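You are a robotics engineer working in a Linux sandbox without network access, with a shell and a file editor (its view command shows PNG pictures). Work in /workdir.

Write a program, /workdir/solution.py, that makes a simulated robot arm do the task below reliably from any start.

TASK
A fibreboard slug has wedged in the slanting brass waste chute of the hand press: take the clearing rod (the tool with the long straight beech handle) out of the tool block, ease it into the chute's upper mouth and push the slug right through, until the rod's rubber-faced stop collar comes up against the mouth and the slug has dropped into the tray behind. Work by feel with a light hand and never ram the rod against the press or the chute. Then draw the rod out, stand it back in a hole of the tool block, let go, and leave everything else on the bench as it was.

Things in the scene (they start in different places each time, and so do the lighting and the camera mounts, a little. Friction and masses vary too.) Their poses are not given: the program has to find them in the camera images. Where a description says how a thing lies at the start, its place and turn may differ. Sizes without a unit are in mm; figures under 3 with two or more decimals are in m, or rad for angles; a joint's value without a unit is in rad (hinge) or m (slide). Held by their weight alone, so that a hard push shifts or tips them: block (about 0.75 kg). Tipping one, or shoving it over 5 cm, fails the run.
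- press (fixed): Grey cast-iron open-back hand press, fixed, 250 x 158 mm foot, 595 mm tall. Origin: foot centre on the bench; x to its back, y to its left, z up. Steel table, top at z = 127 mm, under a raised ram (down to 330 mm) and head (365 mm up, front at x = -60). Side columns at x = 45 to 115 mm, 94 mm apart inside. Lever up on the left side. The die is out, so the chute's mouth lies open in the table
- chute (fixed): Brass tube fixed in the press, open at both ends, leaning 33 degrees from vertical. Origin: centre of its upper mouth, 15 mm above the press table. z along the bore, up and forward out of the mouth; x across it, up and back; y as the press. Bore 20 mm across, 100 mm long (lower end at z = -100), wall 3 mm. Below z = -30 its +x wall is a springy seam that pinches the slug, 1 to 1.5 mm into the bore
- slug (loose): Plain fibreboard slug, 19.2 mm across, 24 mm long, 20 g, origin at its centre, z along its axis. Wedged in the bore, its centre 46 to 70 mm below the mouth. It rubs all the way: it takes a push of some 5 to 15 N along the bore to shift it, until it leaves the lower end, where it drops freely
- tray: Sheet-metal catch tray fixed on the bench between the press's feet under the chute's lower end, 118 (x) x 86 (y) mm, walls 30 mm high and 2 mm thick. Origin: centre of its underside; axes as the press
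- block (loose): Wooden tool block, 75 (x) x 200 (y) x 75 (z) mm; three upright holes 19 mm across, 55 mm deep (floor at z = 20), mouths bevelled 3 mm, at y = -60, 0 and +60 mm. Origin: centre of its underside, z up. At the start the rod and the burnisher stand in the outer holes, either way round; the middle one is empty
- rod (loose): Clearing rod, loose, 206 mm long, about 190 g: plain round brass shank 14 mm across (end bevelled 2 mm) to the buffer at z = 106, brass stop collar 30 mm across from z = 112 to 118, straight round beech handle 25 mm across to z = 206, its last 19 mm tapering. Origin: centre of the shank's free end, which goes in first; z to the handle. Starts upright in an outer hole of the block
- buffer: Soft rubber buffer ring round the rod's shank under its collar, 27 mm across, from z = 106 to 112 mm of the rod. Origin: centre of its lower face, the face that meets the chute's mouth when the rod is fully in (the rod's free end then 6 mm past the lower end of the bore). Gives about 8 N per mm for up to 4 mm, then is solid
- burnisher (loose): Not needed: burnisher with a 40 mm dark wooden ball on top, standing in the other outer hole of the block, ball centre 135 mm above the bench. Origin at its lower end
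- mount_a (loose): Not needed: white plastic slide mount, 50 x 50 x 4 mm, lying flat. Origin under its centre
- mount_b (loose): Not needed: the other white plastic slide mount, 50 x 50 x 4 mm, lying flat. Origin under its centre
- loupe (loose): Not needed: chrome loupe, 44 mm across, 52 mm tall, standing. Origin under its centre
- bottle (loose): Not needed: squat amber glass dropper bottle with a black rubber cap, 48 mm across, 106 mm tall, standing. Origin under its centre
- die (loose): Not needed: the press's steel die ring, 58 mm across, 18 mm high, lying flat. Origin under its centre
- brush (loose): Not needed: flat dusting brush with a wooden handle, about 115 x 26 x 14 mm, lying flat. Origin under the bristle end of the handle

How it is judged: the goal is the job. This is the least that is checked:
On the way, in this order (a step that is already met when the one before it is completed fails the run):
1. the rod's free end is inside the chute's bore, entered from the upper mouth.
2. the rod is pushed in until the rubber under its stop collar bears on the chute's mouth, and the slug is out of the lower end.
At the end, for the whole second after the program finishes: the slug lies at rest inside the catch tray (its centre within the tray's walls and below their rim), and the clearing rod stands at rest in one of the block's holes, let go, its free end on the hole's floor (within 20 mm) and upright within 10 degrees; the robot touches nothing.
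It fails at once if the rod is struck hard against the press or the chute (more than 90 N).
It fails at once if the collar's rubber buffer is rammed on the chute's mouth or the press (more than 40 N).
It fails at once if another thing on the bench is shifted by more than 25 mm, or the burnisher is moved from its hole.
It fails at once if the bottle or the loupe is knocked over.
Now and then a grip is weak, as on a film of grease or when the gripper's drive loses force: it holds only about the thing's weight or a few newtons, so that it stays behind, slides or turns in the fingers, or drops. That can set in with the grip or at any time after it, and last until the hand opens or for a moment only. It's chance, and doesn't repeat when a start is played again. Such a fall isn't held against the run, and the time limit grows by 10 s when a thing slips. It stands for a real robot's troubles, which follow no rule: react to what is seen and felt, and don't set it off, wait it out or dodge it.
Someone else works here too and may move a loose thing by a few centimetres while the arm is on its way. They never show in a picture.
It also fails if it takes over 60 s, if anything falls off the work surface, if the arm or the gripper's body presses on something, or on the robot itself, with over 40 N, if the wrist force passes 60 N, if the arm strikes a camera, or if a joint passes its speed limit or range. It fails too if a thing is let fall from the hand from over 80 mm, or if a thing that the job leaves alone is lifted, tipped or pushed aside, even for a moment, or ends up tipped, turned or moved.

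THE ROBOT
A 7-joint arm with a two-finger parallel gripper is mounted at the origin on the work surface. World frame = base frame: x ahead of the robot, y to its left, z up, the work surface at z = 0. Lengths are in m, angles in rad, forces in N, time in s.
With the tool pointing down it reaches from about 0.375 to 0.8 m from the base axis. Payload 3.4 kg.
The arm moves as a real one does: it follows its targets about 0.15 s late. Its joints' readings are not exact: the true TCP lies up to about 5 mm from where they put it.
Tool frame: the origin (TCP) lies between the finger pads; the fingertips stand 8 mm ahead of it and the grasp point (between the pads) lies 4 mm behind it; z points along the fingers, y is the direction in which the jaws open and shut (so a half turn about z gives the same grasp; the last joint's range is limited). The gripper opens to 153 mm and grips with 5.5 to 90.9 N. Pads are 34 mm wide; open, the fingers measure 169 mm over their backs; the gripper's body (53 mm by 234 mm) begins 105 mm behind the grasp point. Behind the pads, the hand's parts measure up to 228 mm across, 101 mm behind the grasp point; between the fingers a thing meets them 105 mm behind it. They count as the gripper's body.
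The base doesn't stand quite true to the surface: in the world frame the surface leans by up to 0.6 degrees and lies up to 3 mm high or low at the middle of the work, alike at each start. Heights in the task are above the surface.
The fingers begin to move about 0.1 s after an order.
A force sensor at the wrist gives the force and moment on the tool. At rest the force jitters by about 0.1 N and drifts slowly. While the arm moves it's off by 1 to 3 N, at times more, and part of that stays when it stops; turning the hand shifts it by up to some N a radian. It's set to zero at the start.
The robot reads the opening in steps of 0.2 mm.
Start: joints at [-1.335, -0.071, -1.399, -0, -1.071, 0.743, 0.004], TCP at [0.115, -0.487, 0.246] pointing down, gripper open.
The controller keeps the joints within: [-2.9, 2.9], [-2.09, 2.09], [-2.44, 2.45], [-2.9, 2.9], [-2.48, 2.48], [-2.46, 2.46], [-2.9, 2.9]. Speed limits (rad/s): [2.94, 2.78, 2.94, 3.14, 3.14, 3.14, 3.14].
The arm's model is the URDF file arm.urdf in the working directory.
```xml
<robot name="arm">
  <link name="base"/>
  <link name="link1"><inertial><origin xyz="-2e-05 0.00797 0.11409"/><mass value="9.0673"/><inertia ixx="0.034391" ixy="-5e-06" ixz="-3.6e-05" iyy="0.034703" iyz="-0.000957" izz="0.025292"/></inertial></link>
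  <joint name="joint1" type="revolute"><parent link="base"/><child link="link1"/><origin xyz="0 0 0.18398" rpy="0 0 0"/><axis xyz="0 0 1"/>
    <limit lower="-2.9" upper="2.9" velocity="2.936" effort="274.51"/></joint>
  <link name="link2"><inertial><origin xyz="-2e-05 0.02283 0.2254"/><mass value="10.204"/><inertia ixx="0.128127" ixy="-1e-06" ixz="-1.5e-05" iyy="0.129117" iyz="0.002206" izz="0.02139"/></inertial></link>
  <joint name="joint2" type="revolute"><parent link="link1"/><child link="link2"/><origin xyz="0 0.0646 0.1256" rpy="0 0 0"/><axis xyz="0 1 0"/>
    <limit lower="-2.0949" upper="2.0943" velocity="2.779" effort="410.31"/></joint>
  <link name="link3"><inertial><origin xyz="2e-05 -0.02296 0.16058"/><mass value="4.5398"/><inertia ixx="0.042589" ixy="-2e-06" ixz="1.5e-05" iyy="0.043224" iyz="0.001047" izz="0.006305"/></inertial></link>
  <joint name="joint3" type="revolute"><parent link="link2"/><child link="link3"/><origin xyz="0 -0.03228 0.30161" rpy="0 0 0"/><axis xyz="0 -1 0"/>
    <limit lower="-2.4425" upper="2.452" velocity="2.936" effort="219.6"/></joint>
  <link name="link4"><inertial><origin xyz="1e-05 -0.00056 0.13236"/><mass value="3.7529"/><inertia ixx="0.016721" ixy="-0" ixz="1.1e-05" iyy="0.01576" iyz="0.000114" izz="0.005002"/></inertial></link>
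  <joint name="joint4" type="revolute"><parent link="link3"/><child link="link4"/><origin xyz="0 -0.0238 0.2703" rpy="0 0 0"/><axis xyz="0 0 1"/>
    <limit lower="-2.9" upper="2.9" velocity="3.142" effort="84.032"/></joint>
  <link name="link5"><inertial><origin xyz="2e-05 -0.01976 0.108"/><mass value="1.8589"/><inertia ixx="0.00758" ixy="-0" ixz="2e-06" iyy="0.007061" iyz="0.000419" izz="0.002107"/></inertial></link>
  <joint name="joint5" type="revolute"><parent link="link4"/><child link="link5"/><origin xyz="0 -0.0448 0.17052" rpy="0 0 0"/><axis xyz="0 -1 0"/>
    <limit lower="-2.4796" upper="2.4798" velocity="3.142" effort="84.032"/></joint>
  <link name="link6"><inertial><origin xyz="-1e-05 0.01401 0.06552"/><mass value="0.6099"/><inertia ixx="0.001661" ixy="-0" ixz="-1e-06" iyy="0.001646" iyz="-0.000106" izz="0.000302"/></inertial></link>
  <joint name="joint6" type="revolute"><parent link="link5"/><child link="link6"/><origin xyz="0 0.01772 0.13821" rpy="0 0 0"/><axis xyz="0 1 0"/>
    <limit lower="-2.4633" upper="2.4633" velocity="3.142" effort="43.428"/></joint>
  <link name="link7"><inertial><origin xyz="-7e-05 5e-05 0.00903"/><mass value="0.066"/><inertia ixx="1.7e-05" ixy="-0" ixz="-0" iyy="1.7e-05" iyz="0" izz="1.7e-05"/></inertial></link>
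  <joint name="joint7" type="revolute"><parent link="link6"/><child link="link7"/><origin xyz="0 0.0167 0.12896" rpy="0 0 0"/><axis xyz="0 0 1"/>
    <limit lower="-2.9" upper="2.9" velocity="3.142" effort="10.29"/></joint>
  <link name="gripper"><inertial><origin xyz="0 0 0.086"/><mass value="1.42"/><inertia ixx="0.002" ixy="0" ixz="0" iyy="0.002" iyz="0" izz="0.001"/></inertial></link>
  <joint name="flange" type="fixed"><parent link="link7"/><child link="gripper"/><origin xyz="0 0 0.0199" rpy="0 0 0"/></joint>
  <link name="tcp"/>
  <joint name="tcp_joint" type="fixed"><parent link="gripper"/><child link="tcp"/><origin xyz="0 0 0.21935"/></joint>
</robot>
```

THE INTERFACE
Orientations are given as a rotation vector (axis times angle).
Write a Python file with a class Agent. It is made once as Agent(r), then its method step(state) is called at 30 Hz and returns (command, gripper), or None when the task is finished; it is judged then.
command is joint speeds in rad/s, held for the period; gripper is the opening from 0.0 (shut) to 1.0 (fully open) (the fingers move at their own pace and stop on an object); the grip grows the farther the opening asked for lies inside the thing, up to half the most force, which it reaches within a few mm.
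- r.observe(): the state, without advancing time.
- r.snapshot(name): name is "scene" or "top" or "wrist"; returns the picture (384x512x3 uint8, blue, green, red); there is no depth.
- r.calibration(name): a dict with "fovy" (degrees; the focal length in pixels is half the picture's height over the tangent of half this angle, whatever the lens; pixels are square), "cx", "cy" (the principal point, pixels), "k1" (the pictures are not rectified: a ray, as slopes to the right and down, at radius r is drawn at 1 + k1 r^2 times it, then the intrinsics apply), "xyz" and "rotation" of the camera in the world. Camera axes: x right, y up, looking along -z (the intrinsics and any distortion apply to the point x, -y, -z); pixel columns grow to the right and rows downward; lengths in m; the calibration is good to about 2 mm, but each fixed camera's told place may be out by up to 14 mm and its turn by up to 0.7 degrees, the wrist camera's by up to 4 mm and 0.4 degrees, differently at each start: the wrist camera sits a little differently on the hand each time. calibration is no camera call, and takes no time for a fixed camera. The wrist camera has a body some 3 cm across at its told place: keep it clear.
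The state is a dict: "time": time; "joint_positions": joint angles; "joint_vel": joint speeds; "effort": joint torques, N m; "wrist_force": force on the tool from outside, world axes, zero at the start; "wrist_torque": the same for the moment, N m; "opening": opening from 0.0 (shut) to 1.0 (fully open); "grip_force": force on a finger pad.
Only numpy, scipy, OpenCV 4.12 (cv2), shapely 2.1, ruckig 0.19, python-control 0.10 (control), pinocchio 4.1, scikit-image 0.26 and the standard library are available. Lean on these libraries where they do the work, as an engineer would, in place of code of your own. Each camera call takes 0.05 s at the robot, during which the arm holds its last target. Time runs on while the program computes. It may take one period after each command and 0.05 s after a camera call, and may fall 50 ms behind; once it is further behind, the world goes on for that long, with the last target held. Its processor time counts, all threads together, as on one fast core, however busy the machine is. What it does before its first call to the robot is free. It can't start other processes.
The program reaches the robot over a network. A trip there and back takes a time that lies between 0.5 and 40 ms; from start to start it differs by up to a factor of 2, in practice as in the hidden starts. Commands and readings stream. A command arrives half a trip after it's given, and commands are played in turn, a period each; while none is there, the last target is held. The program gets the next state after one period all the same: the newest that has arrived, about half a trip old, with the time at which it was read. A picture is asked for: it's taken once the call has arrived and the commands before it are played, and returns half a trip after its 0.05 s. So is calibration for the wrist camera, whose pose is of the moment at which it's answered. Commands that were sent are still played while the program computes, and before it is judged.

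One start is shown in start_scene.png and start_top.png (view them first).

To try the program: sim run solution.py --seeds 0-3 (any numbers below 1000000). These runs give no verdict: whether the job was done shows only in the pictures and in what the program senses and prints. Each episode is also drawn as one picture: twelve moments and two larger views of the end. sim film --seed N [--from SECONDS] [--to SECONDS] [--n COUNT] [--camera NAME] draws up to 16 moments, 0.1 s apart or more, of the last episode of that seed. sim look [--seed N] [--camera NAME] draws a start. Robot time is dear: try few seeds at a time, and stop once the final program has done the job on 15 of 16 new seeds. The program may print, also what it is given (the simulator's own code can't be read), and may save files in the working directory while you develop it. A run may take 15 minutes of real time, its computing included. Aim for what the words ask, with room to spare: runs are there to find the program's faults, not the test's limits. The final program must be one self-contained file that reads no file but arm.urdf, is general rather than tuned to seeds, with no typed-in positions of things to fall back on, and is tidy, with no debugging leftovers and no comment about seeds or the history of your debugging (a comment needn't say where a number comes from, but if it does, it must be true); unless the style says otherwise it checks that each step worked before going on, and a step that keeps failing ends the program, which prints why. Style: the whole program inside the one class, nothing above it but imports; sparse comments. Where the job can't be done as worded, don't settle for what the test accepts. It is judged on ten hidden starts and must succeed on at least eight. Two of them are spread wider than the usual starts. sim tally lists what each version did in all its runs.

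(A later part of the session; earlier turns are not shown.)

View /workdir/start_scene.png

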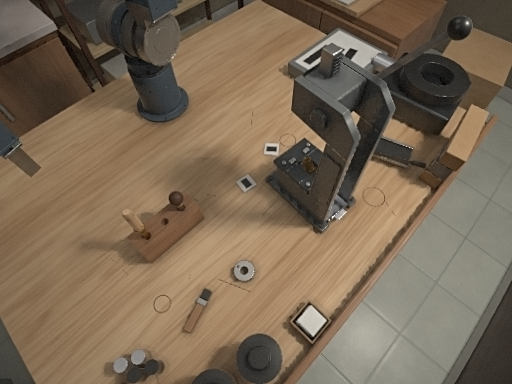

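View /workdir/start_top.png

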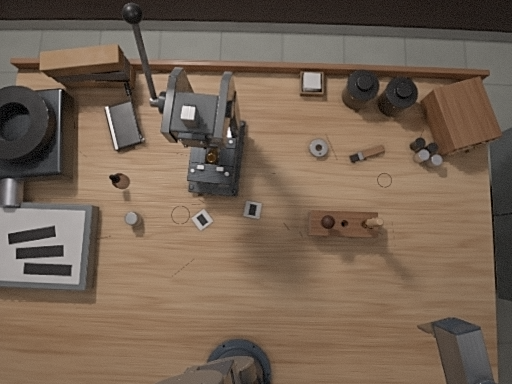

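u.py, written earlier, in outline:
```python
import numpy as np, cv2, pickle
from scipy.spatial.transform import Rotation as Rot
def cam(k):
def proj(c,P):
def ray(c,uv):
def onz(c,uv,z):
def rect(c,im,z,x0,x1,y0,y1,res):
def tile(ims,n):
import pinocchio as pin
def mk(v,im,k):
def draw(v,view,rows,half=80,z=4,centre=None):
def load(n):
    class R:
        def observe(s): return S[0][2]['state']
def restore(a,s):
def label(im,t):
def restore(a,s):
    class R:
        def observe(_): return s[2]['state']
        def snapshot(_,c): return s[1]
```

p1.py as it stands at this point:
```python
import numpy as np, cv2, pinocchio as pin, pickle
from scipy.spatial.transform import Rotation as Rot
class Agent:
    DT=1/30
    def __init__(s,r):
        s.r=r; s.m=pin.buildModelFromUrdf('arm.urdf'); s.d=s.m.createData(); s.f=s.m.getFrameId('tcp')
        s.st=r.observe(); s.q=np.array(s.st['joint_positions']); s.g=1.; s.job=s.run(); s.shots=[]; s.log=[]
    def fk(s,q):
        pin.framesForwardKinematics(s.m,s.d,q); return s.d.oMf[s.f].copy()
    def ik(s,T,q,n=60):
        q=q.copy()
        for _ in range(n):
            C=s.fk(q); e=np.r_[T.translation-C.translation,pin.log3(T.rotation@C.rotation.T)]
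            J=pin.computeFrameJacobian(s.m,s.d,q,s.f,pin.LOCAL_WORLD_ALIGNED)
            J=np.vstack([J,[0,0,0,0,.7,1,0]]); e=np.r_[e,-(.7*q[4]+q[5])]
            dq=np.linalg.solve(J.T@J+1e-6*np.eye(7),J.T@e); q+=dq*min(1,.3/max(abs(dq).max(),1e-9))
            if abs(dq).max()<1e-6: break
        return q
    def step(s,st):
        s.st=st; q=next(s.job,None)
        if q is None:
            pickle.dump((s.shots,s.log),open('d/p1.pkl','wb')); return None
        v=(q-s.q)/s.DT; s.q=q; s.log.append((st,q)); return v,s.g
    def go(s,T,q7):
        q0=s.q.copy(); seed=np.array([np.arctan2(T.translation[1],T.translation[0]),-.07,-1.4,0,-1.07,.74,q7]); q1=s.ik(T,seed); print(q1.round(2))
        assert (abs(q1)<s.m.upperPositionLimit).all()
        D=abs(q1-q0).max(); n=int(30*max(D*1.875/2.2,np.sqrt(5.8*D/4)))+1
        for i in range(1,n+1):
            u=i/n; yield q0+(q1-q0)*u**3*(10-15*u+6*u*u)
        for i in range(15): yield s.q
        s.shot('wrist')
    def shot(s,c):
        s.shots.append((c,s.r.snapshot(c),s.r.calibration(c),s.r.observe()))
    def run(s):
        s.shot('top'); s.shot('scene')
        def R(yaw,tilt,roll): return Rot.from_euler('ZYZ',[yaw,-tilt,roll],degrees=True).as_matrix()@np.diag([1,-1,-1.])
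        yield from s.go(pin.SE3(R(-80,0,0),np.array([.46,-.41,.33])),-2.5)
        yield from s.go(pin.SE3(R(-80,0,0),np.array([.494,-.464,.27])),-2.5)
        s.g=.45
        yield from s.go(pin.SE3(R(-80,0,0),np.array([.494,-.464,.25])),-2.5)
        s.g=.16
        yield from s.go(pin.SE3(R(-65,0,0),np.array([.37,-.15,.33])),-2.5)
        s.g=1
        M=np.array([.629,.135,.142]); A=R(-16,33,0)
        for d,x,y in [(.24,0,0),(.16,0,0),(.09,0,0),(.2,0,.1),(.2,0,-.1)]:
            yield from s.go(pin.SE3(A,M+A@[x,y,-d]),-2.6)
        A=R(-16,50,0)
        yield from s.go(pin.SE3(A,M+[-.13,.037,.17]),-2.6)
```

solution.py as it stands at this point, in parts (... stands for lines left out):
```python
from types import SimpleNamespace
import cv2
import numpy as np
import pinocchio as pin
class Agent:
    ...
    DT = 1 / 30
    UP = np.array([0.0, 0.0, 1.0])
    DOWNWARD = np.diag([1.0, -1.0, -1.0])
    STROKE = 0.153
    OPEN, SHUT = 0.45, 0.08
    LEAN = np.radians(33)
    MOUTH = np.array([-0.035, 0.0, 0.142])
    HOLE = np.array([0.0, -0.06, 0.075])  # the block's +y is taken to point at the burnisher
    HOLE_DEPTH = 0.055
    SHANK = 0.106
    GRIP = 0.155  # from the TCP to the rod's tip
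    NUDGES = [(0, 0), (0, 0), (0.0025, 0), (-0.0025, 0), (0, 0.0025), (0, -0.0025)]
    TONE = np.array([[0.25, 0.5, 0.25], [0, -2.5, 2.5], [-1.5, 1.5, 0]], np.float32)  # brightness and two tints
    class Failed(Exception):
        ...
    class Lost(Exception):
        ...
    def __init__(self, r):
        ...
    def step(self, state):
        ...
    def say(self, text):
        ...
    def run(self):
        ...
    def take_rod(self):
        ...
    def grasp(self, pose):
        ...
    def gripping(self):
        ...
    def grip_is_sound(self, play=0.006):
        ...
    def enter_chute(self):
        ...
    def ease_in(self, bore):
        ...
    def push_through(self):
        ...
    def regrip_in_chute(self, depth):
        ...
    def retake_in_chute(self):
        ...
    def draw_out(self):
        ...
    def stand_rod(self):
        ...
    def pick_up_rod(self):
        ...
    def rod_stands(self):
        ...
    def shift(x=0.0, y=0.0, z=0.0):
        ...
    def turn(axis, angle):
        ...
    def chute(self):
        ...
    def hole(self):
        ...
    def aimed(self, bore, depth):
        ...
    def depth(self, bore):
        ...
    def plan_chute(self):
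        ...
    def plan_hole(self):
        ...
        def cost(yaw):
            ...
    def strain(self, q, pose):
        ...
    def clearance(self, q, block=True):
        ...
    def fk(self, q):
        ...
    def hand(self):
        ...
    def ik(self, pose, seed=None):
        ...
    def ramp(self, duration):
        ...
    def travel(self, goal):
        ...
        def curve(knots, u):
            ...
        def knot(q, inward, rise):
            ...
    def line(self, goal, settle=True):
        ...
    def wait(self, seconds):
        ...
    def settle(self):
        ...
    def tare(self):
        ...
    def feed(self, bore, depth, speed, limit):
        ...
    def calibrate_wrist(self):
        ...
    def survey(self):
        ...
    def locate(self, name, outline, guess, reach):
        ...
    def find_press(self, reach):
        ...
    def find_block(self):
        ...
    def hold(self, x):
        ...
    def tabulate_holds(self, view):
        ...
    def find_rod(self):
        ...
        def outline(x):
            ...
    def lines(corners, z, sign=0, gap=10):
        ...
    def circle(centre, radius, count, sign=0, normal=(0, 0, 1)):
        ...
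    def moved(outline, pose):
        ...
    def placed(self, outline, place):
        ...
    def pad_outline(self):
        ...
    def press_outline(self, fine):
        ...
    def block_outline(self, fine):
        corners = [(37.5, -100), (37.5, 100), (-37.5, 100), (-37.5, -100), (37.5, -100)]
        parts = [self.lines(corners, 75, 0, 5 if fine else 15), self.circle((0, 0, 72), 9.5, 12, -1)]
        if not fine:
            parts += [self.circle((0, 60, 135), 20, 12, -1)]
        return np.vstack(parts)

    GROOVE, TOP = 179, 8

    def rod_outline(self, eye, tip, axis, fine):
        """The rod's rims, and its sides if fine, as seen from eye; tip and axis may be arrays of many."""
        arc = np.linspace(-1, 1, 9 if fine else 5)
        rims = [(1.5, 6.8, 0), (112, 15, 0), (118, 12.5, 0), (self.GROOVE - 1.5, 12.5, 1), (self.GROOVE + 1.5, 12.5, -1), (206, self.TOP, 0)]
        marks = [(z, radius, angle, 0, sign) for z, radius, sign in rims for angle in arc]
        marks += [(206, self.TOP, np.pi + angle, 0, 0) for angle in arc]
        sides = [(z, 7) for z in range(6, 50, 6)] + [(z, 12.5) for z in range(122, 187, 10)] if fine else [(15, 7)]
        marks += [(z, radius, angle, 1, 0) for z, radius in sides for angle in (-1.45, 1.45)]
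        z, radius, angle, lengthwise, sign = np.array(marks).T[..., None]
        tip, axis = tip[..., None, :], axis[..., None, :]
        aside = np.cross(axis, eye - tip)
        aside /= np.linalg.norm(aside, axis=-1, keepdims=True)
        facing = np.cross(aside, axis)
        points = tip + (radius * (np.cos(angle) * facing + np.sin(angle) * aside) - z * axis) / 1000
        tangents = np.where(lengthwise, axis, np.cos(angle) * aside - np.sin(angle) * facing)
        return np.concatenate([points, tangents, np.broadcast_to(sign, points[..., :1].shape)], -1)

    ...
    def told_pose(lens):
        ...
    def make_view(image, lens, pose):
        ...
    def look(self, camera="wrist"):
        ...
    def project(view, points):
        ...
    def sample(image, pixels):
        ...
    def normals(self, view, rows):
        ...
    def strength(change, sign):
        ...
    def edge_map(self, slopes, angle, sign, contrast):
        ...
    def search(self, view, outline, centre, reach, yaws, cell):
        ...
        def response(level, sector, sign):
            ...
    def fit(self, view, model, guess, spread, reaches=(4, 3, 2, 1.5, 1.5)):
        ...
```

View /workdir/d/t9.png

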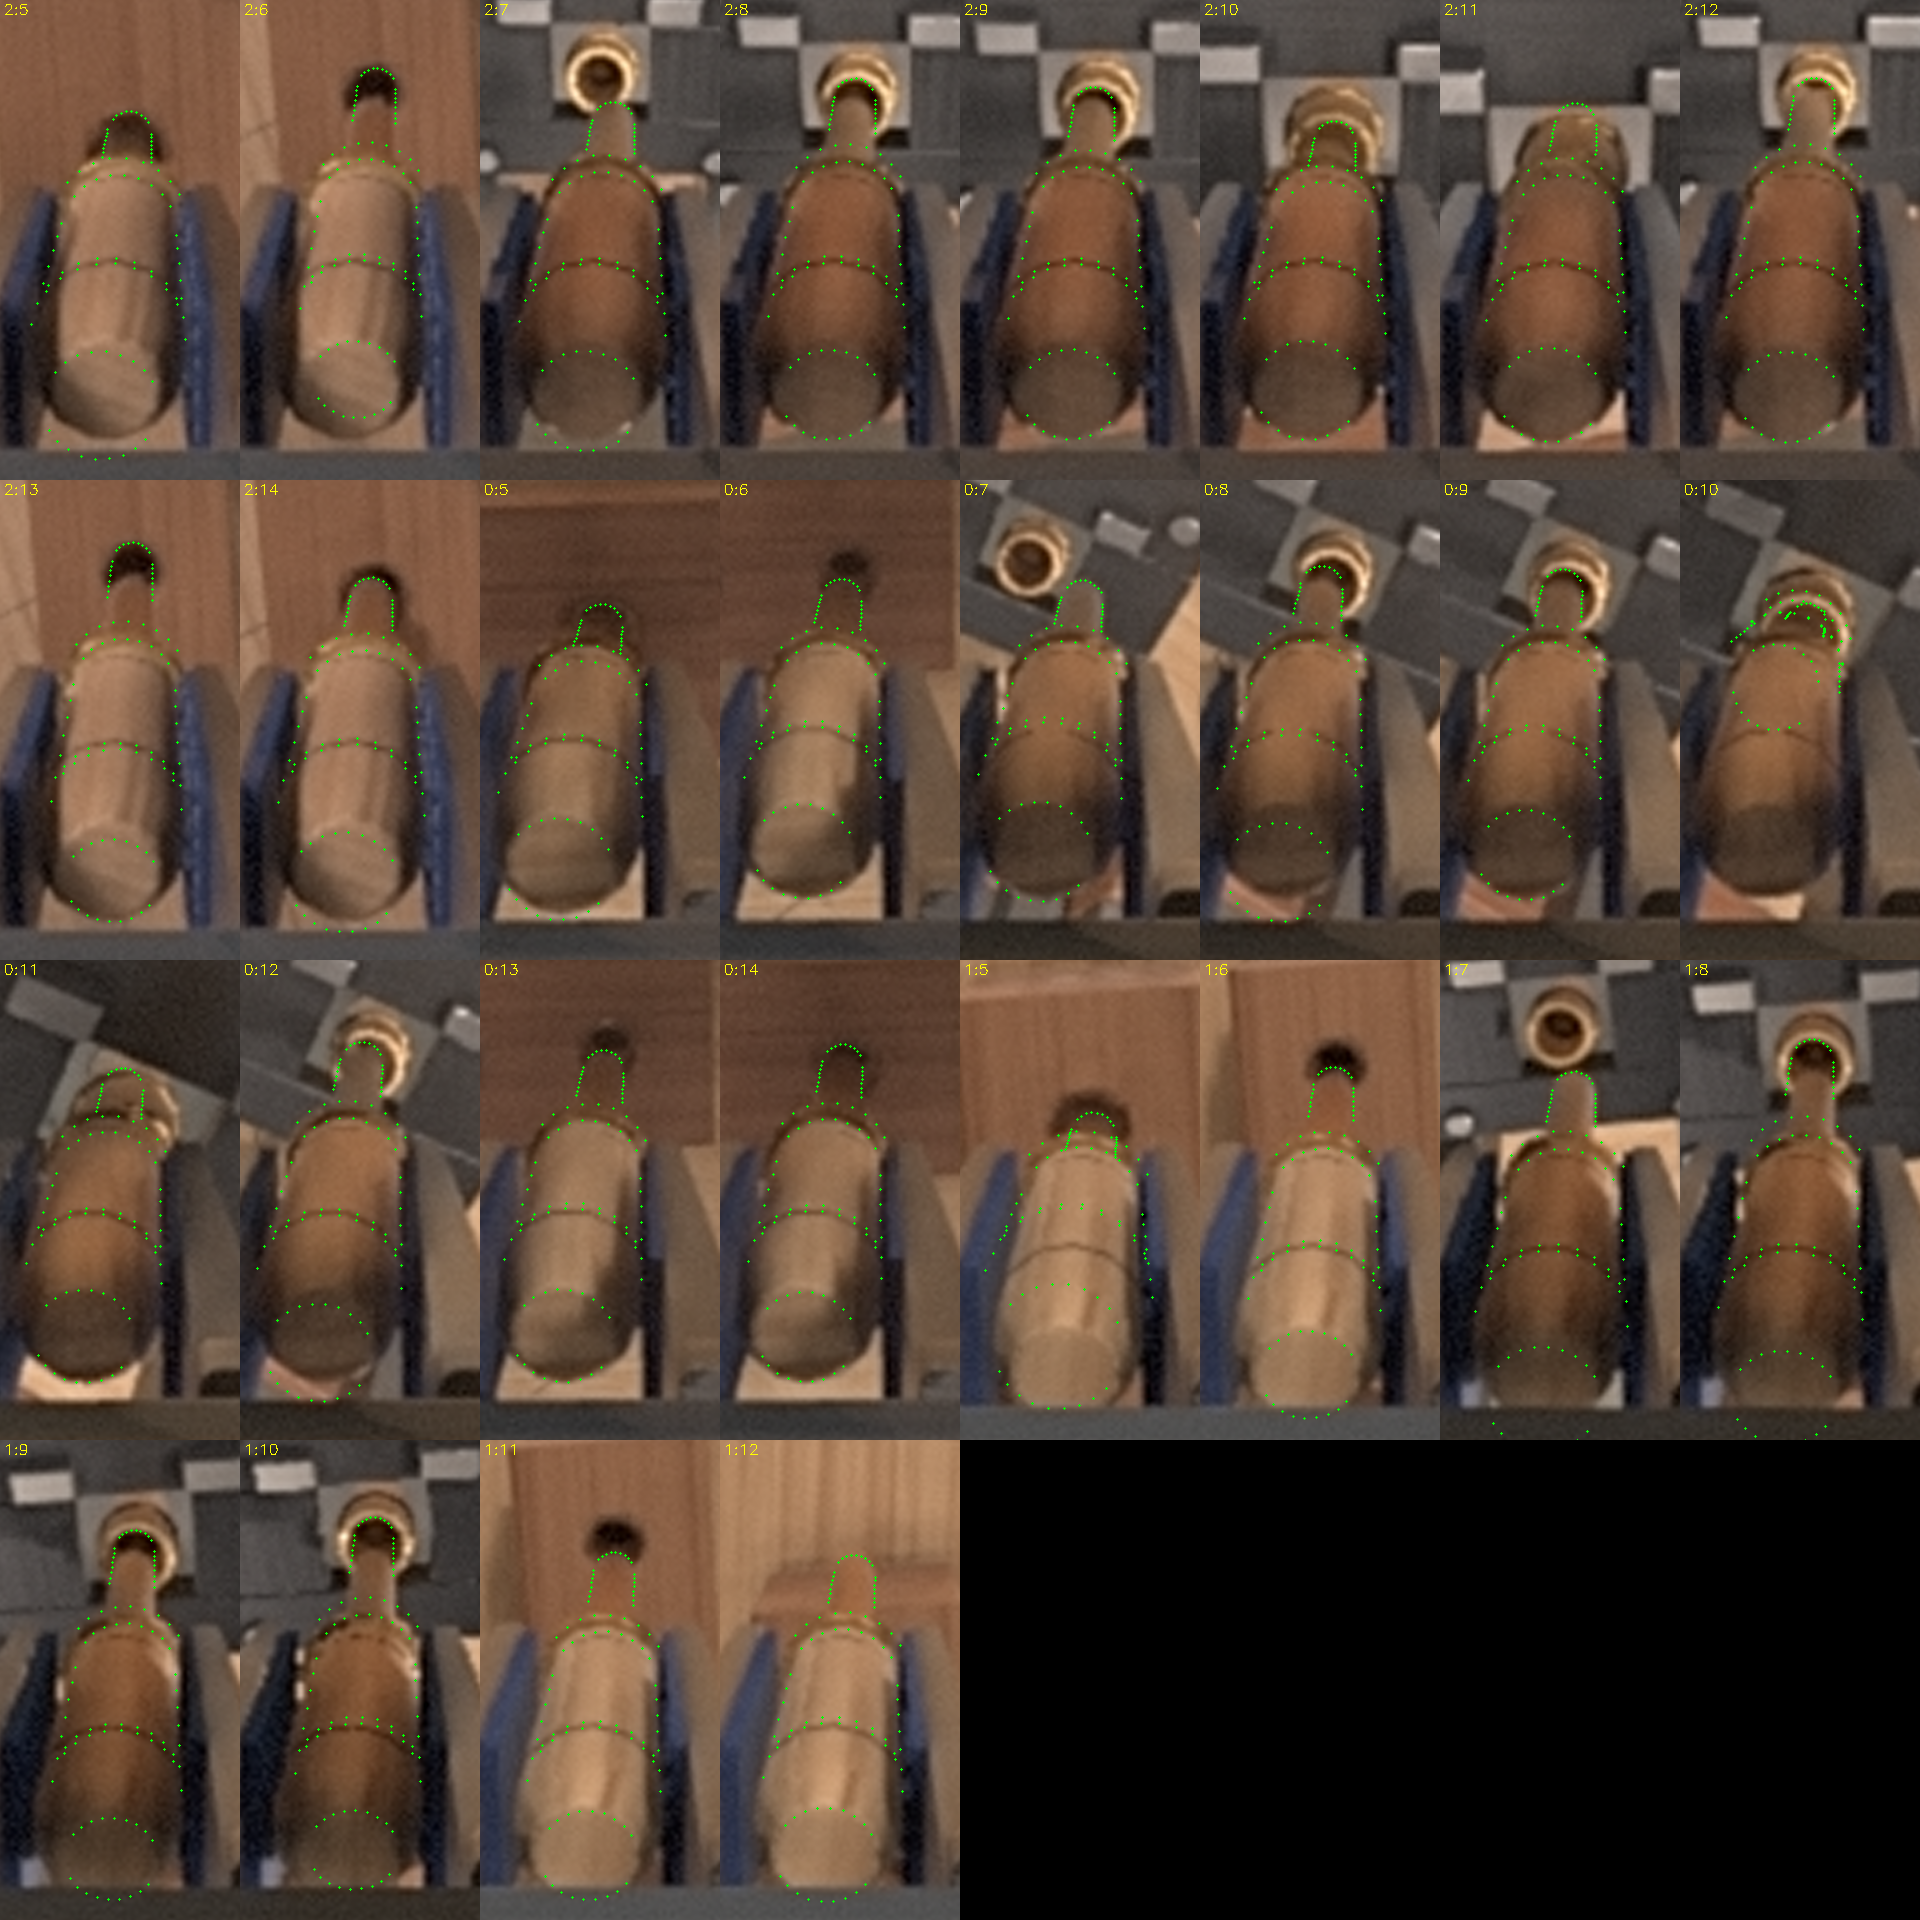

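```bash
cd /workdir; python - <<'E'
s=open('p1.py').read(); i=s.index('        yield from s.go(pin.SE3(R(-80,0,0),np.array([.46')
s=s[:i].replace('p1.pkl','p2.pkl')+'''        M=np.array([.487,-.470,.15])
        yield from s.go(pin.SE3(R(-70,30,0),np.array([.40,-.33,.33])),-2.5)
        for t,d in ((50,.12),(65,.09),(65,.03)):
            A=R(-70,t,0); yield from s.go(pin.SE3(A,M+A@[.0,0,-d]+[0,0,.045]),-2.6)
            for i in range(10): yield s.q
            s.shot('wrist')
'''
open('p2.py','w').write(s)
E
sim run p2.py --seeds 0; cat > a8.py <<'E'
from u import *
a,L,S=load(2); restore(a,S[4]); P,_=pickle.load(open('d/p2.pkl','rb')); out=[]
for s in P[4::2]:
    a.state=s[3]; v=a.make_view(s[1],a.lens,a.hand()*a.mount); v.image=s[1]; r=a.hole()*a.shift(z=.055)
    o=np.vstack([a.rod_outline(v.eye,r.translation,r.rotation[:,2],True),a.placed(a.block_outline(True),a.block)])
    out.append(draw(a,v,o,120,5,(243,150))[:,300:900])
cv2.imwrite('d/t9.png',tile(out,3))
E
python a8.py
```

View /workdir/d/t9.png

```text
seed 0: stopped at 4.37 s: the program stopped with an error, or used up its computing time (4.37 s)
  peaks (forces smoothed over 0.04 s; joint_speed as a share of its limit): {'wrist_N': 1.59, 'joint_speed': 0.67}
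  printed:
    Traceback (most recent call last):
      File "/workdir/p2.py", line 20, in step
        s.st=st; q=next(s.job,None)
                   ~~~~^^^^^^^^^^^^
      File "/workdir/p2.py", line 40, in run
        A=R(-70,t,0); yield from s.go(pin.SE3(A,M+A@[.0,0,-d]+[0,0,.045]),-2.6)
                      ^^^^^^^^^^^^^^^^^^^^^^^^^^^^^^^^^^^^^^^^^^^^^^^^^^^^^^^^^
      File "/workdir/p2.py", line 26, in go
        assert (abs(q1)<s.m.upperPositionLimit).all()
               ~~~~~~~~~~~~~~~~~~~~~~~~~~~~~~~~~~~~^^
    AssertionError
    [-0.32 -0.55 -1.78 -0.4  -0.92  0.65 -2.31]
    [-0.15 -0.61 -2.17 -0.8  -0.71  0.5  -1.92]
    [-0.01 -0.63 -2.47 -1.21 -0.67  0.47 -1.47]
seed 0 drawn, picture: /workdir/pics/film_7_0.png
1 run
Traceback (most recent call last):
  File "/workdir/a8.py", line 2, in <module>
    a,L,S=load(2); restore(a,S[4]); P,_=pickle.load(open('d/p2.pkl','rb')); out=[]
                                                    ~~~~^^^^^^^^^^^^^^^^^
FileNotFoundError: [Errno 2] No such file or directory: 'd/p2.pkl'
```

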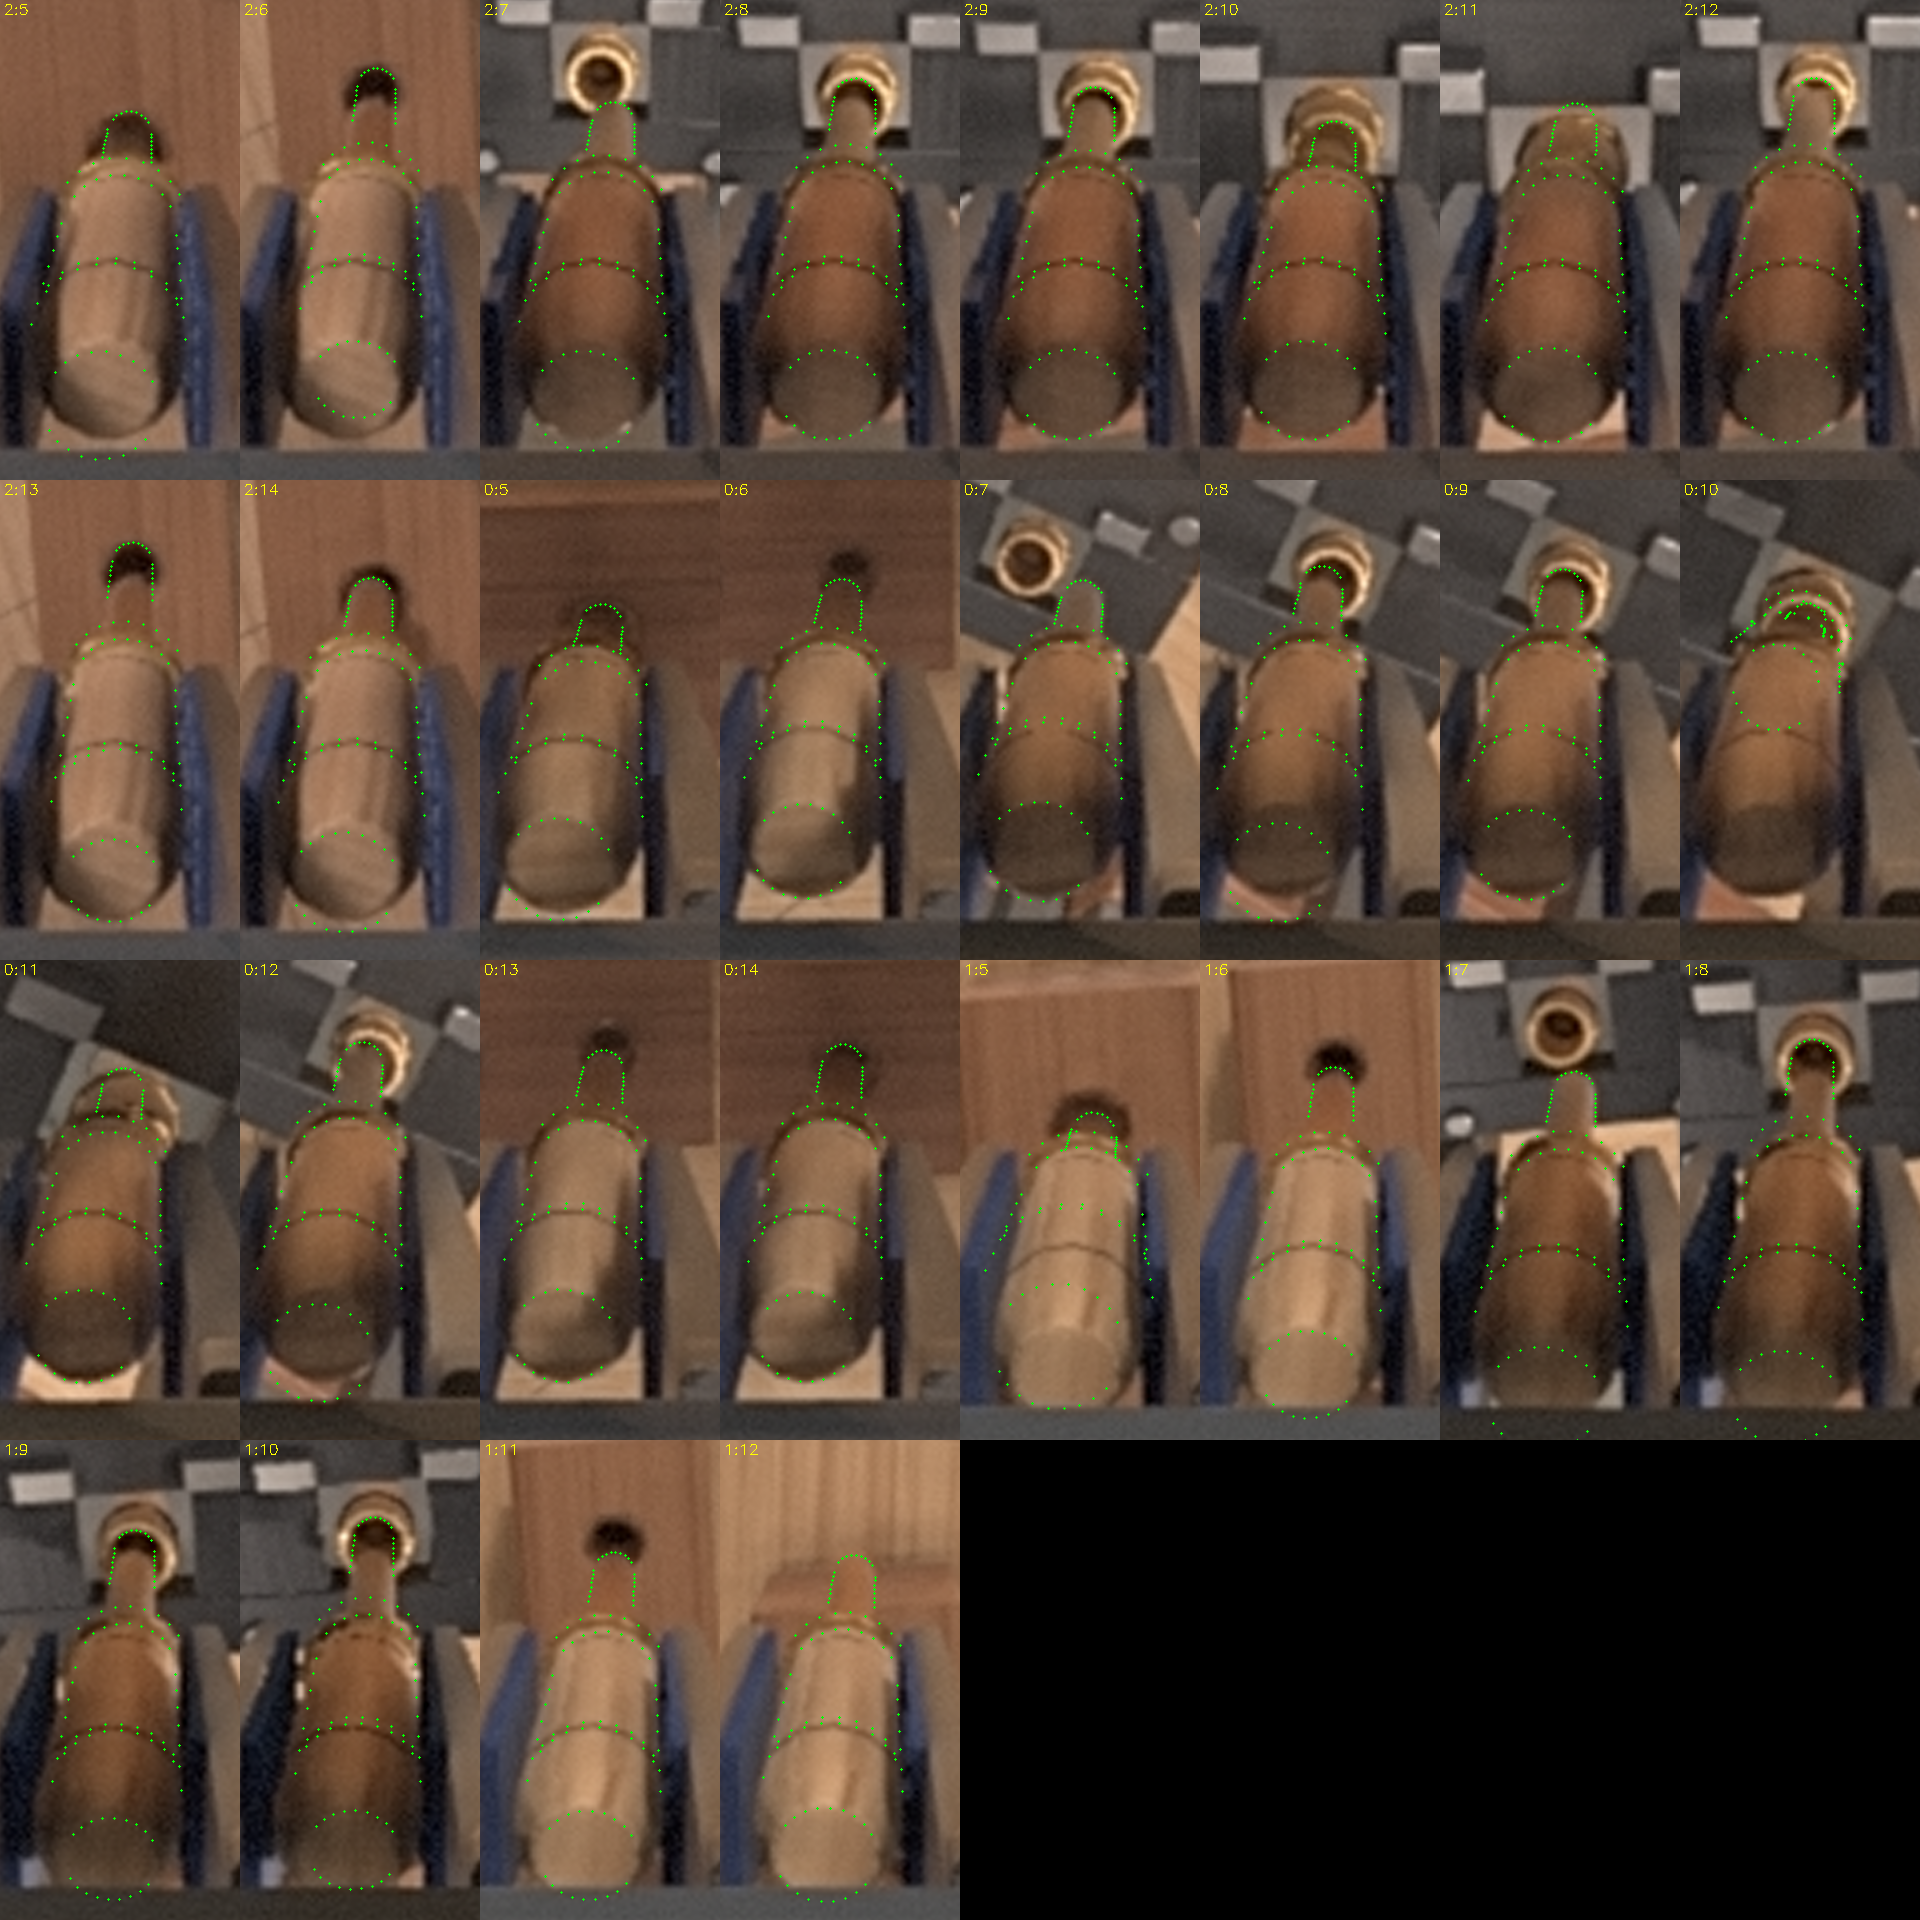

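```bash
cd /workdir; sed -i 's/((50,.12),(65,.09),(65,.03))/((50,.12),(50,.05),(58,.02))/' p2.py; sim run p2.py --seeds 0 | head -3; sed -i 's/t9/t10/' a8.py; python a8.py
```

View /workdir/d/t10.png

```text
seed 0: ran (8.69 s)
  peaks (forces smoothed over 0.04 s; joint_speed as a share of its limit): {'wrist_N': 2.25, 'joint_speed': 0.67}
  printed:
```

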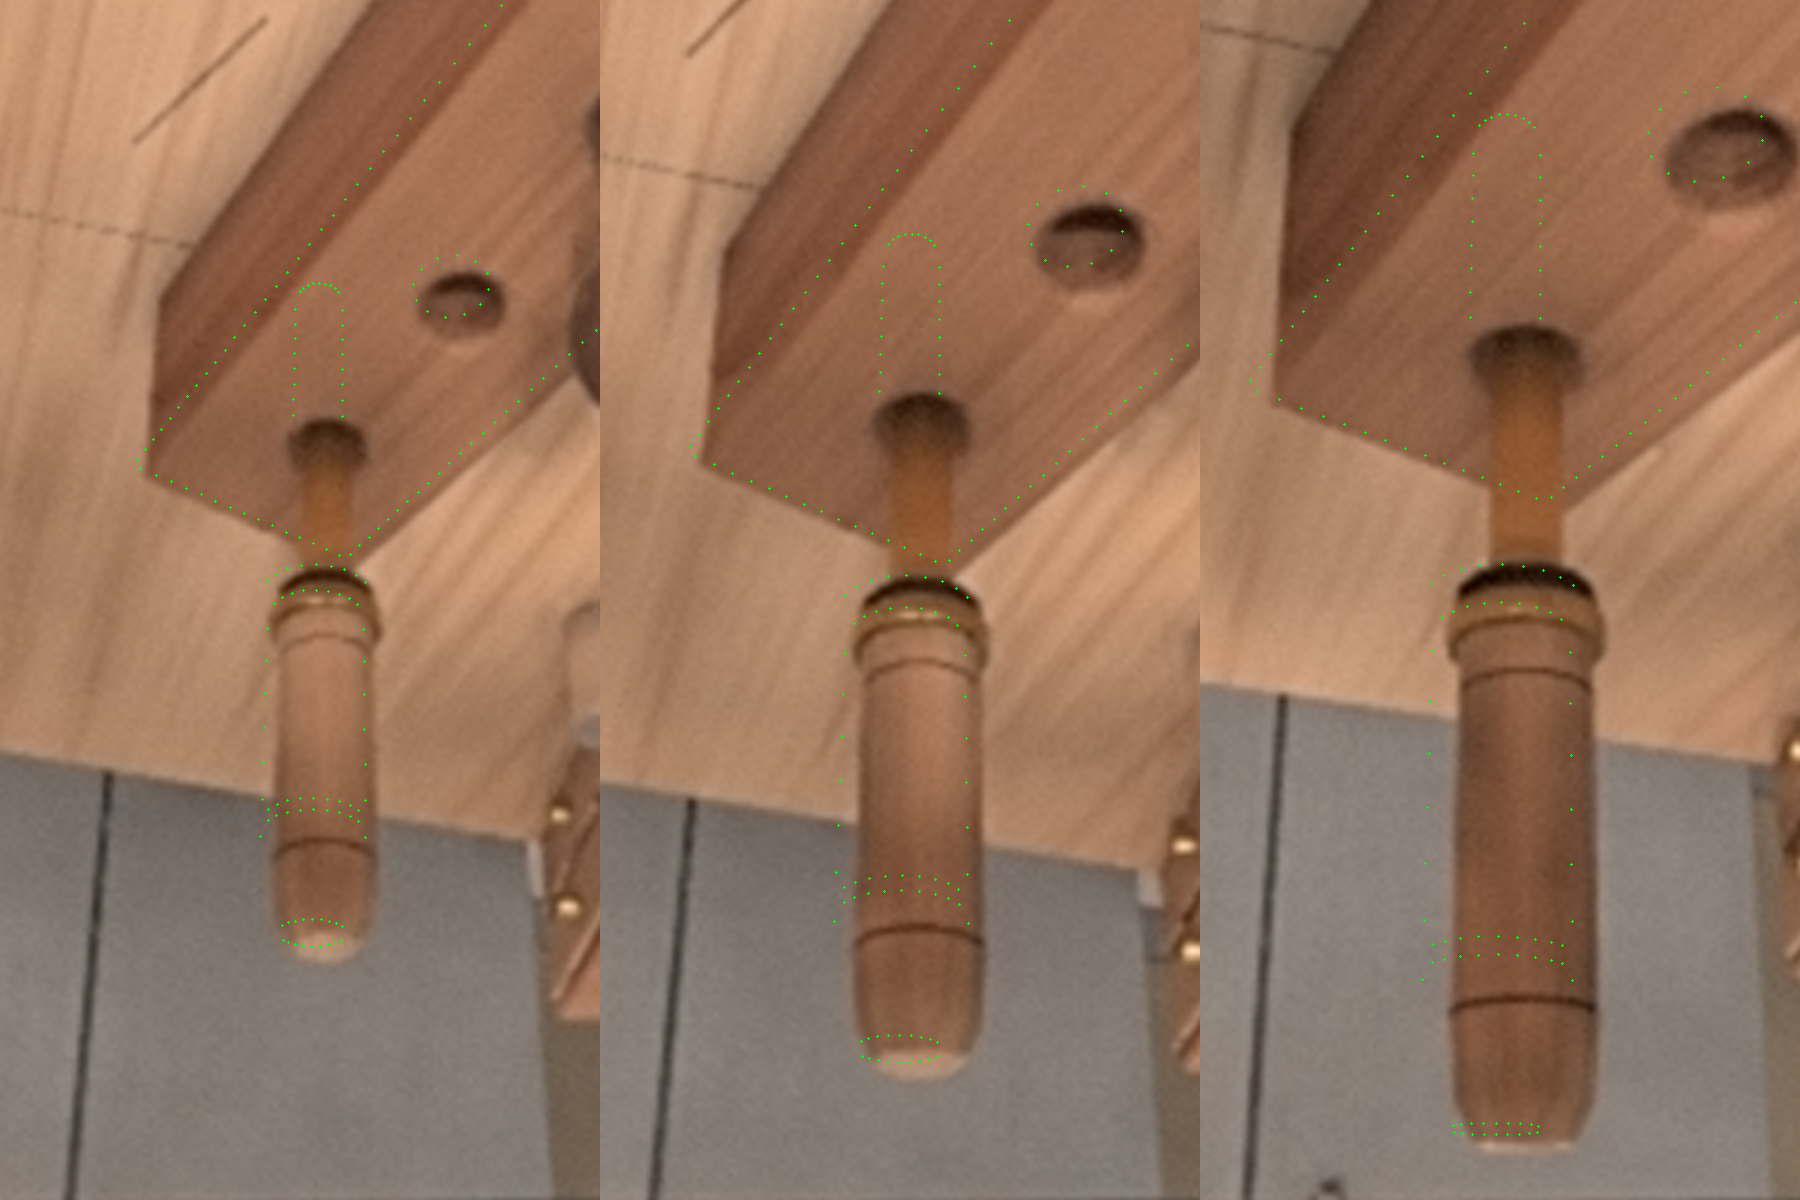

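```bash
cd /workdir; cat > ed.py <<'E'
import re
t=open('/workdir/solution.py').read()
def R(a,b):
    global t
    assert t.count(a)==1,(t.count(a),a)
    t=t.replace(a,b)
def F(name,new):
    global t
    m=re.search(r'((    @staticmethod\n)?    def '+name+r'\(.*?\n(        .*\n|\n)*)',t)
    t=t[:m.start()]+(new.strip('\n')+'\n\n' if new else '')+t[m.end():]
def W(): open('/workdir/solution.py','w').write(t.rstrip()+'\n')
E
python - <<'E'
from ed import *
R("    GROOVE, TOP = 179, 8\n\n","")
R("[(1.5, 6.8, 0), (112, 15, 0), (118, 12.5, 0), (self.GROOVE - 1.5, 12.5, 1), (self.GROOVE + 1.5, 12.5, -1), (206, self.TOP, 0)]","""[(1.5, 6.8, 0), (112, 15, 0), (118, 12.5, 0), (206, 8.5, 0)]
        rims += [(groove - sign, 12.5 + 0.35 * sign, sign) for groove in (128, 185) for sign in (1, -1)]""")
R("self.TOP","8.5")
W()
E
cat > a9.py <<'E'
from u import *
out=[]
for n in '201':
    a,L,S=load(n)
    for i in range(4,len(S)-1):
        restore(a,S[i]); v=a.look('hand'); v.image=S[i][1]
        def o(x):
            r=a.hold(x); return a.rod_outline(v.eye,r.translation,r.rotation[:,2],True)[0 if i==7 else 9:]
        g={'2':[0,.16,0,0,0],'0':[0,.16 if i<6 else .164,0,0,0],'1':[.0048,.16,0,0,0]}[n]
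        x,sh=a.fit(v,o,np.array(g),[.003,.006,.02,.001,.008],(2,2,1.5,1.5))
        print(n,i,(x*[1e3,1e3,57.3,1e3,57.3]).round(1),round(sh,2),(a.hold(x).translation*1e3).round(1), (1e3*a.hand().actInv(a.hole()*a.shift(z=.055)).translation).round(1) if i==4 else '')
        if i in (4,6,7,11): out.append(label(draw(a,v,o(x),55,6,(243,218))[:,170:490],f'{n}:{i}'))
cv2.imwrite('d/t9.png',tile(out,6))
E
python a9.py
```

View /workdir/d/t9.png

```text
2 4 [ -0.7 157.9  -0.   -0.4  -0.4] 0.55 [ -0.7   0.7 157.8] [ -0.3   0.6 155.8]
2 5 [ -0.2 159.8  -0.    0.5  -0.1] 0.58 [ -0.1   0.9 159.8] 
2 6 [ -0.2 159.6  -0.    0.5  -0.1] 0.68 [ -0.1   0.7 159.6] 
2 7 [ -0.4 159.   -0.1   0.3  -0. ] 0.73 [  0.    0.4 159. ] 
2 8 [ -0.4 159.3  -0.1   0.3  -0. ] 0.6 [ -0.1   0.4 159.3] 
2 9 [ -0.2 159.9  -0.1   0.2  -0.1] 0.63 [  0.1   0.5 159.9] 
2 10 [ -0.4 158.9  -0.1   0.2   0.2] 0.66 [ -0.   -0.2 158.9] 
2 11 [ -0.4 159.    0.3   0.2  -0.1] 0.67 [ -1.4   0.4 159. ] 
2 12 [ -0.1 159.7   0.3   0.1  -0.1] 0.6 [ -1.    0.5 159.7] 
2 13 [ -0.2 159.4   0.1   0.4  -0.3] 0.66 [ -0.5   1.1 159.4] 
2 14 [ -0.1 159.6   0.2   0.4  -0.2] 0.73 [ -0.7   0.9 159.6] 
2 15 [ -0.7 157.4  -0.1  -0.2  -0.3] 0.6 [ -0.3   0.7 157.4] 
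0 4 [  0.1 160.5  -0.2  -1.2  -0.1] 0.59 [  0.8  -1.  160.5] [ -0.5  -0.4 155.6]
0 5 [  0.3 160.6  -0.2   0.5  -0.1] 0.63 [  0.8   0.9 160.6] 
0 6 [  0.5 166.   -0.6   0.4  -0.2] 0.64 [  2.3   1.  166. ] 
0 7 [  0.1 164.3  -0.4   0.6   0. ] 0.6 [  1.3   0.5 164.3] 
0 8 [  0.4 165.7  -0.4   0.6  -0. ] 0.61 [  1.5   0.6 165.7] 
0 9 [  0.3 165.5  -0.4   0.5  -0.1] 0.63 [  1.5   0.9 165.5] 
0 10 [  0.  164.7  -0.4   0.6  -0.1] 0.65 [  1.    0.8 164.7] 
0 11 [  0.3 165.1   0.6   0.6  -0.1] 0.6 [ -1.5   0.9 165.1] 
0 12 [  0.4 165.4   0.6   0.6  -0.1] 0.68 [ -1.3   0.8 165.4] 
0 13 [  0.1 164.4   0.    0.4  -0. ] 0.6 [ -0.    0.5 164.4] 
0 14 [  0.3 165.    0.2   0.3  -0.1] 0.55 [ -0.4   0.7 165. ] 
0 15 [ -1.9 162.4   0.   -0.1   0.2] 0.43 [ -2.   -0.6 162.4] 
1 4 [  4.6 159.8  -0.2   0.6   0. ] 0.65 [  5.2   0.6 159.8] [ -0.5   0.6 155.6]
1 5 [  5.5 162.4  -0.2   0.5   0.2] 0.7 [  6.    0.1 162.4] 
1 6 [  5.6 163.1  -0.1   0.5   0.1] 0.66 [  5.8   0.4 163.1] 
1 7 [  4.7 160.1   0.2   0.3   0.2] 0.74 [  4.1  -0.3 160.1] 
1 8 [  4.5 159.3   0.1   0.4   0.1] 0.7 [  4.1   0.1 159.3] 
1 9 [  4.8 160.4   0.2   0.4   0.1] 0.67 [  4.4   0.2 160.4] 
1 10 [  4.4 158.8   0.    0.4   0.1] 0.72 [  4.3   0.  158.8] 
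1 11 [  5.3 161.8  -0.1   0.4  -0.1] 0.57 [  5.6   0.6 161.8] 
1 12 [  5.3 161.8  -0.1   0.4   0.1] 0.63 [  5.6   0.1 161.8] 
1 13 [  3.9 163.    0.2   0.8  -0.1] 0.52 [  3.3   0.9 163. ]
```

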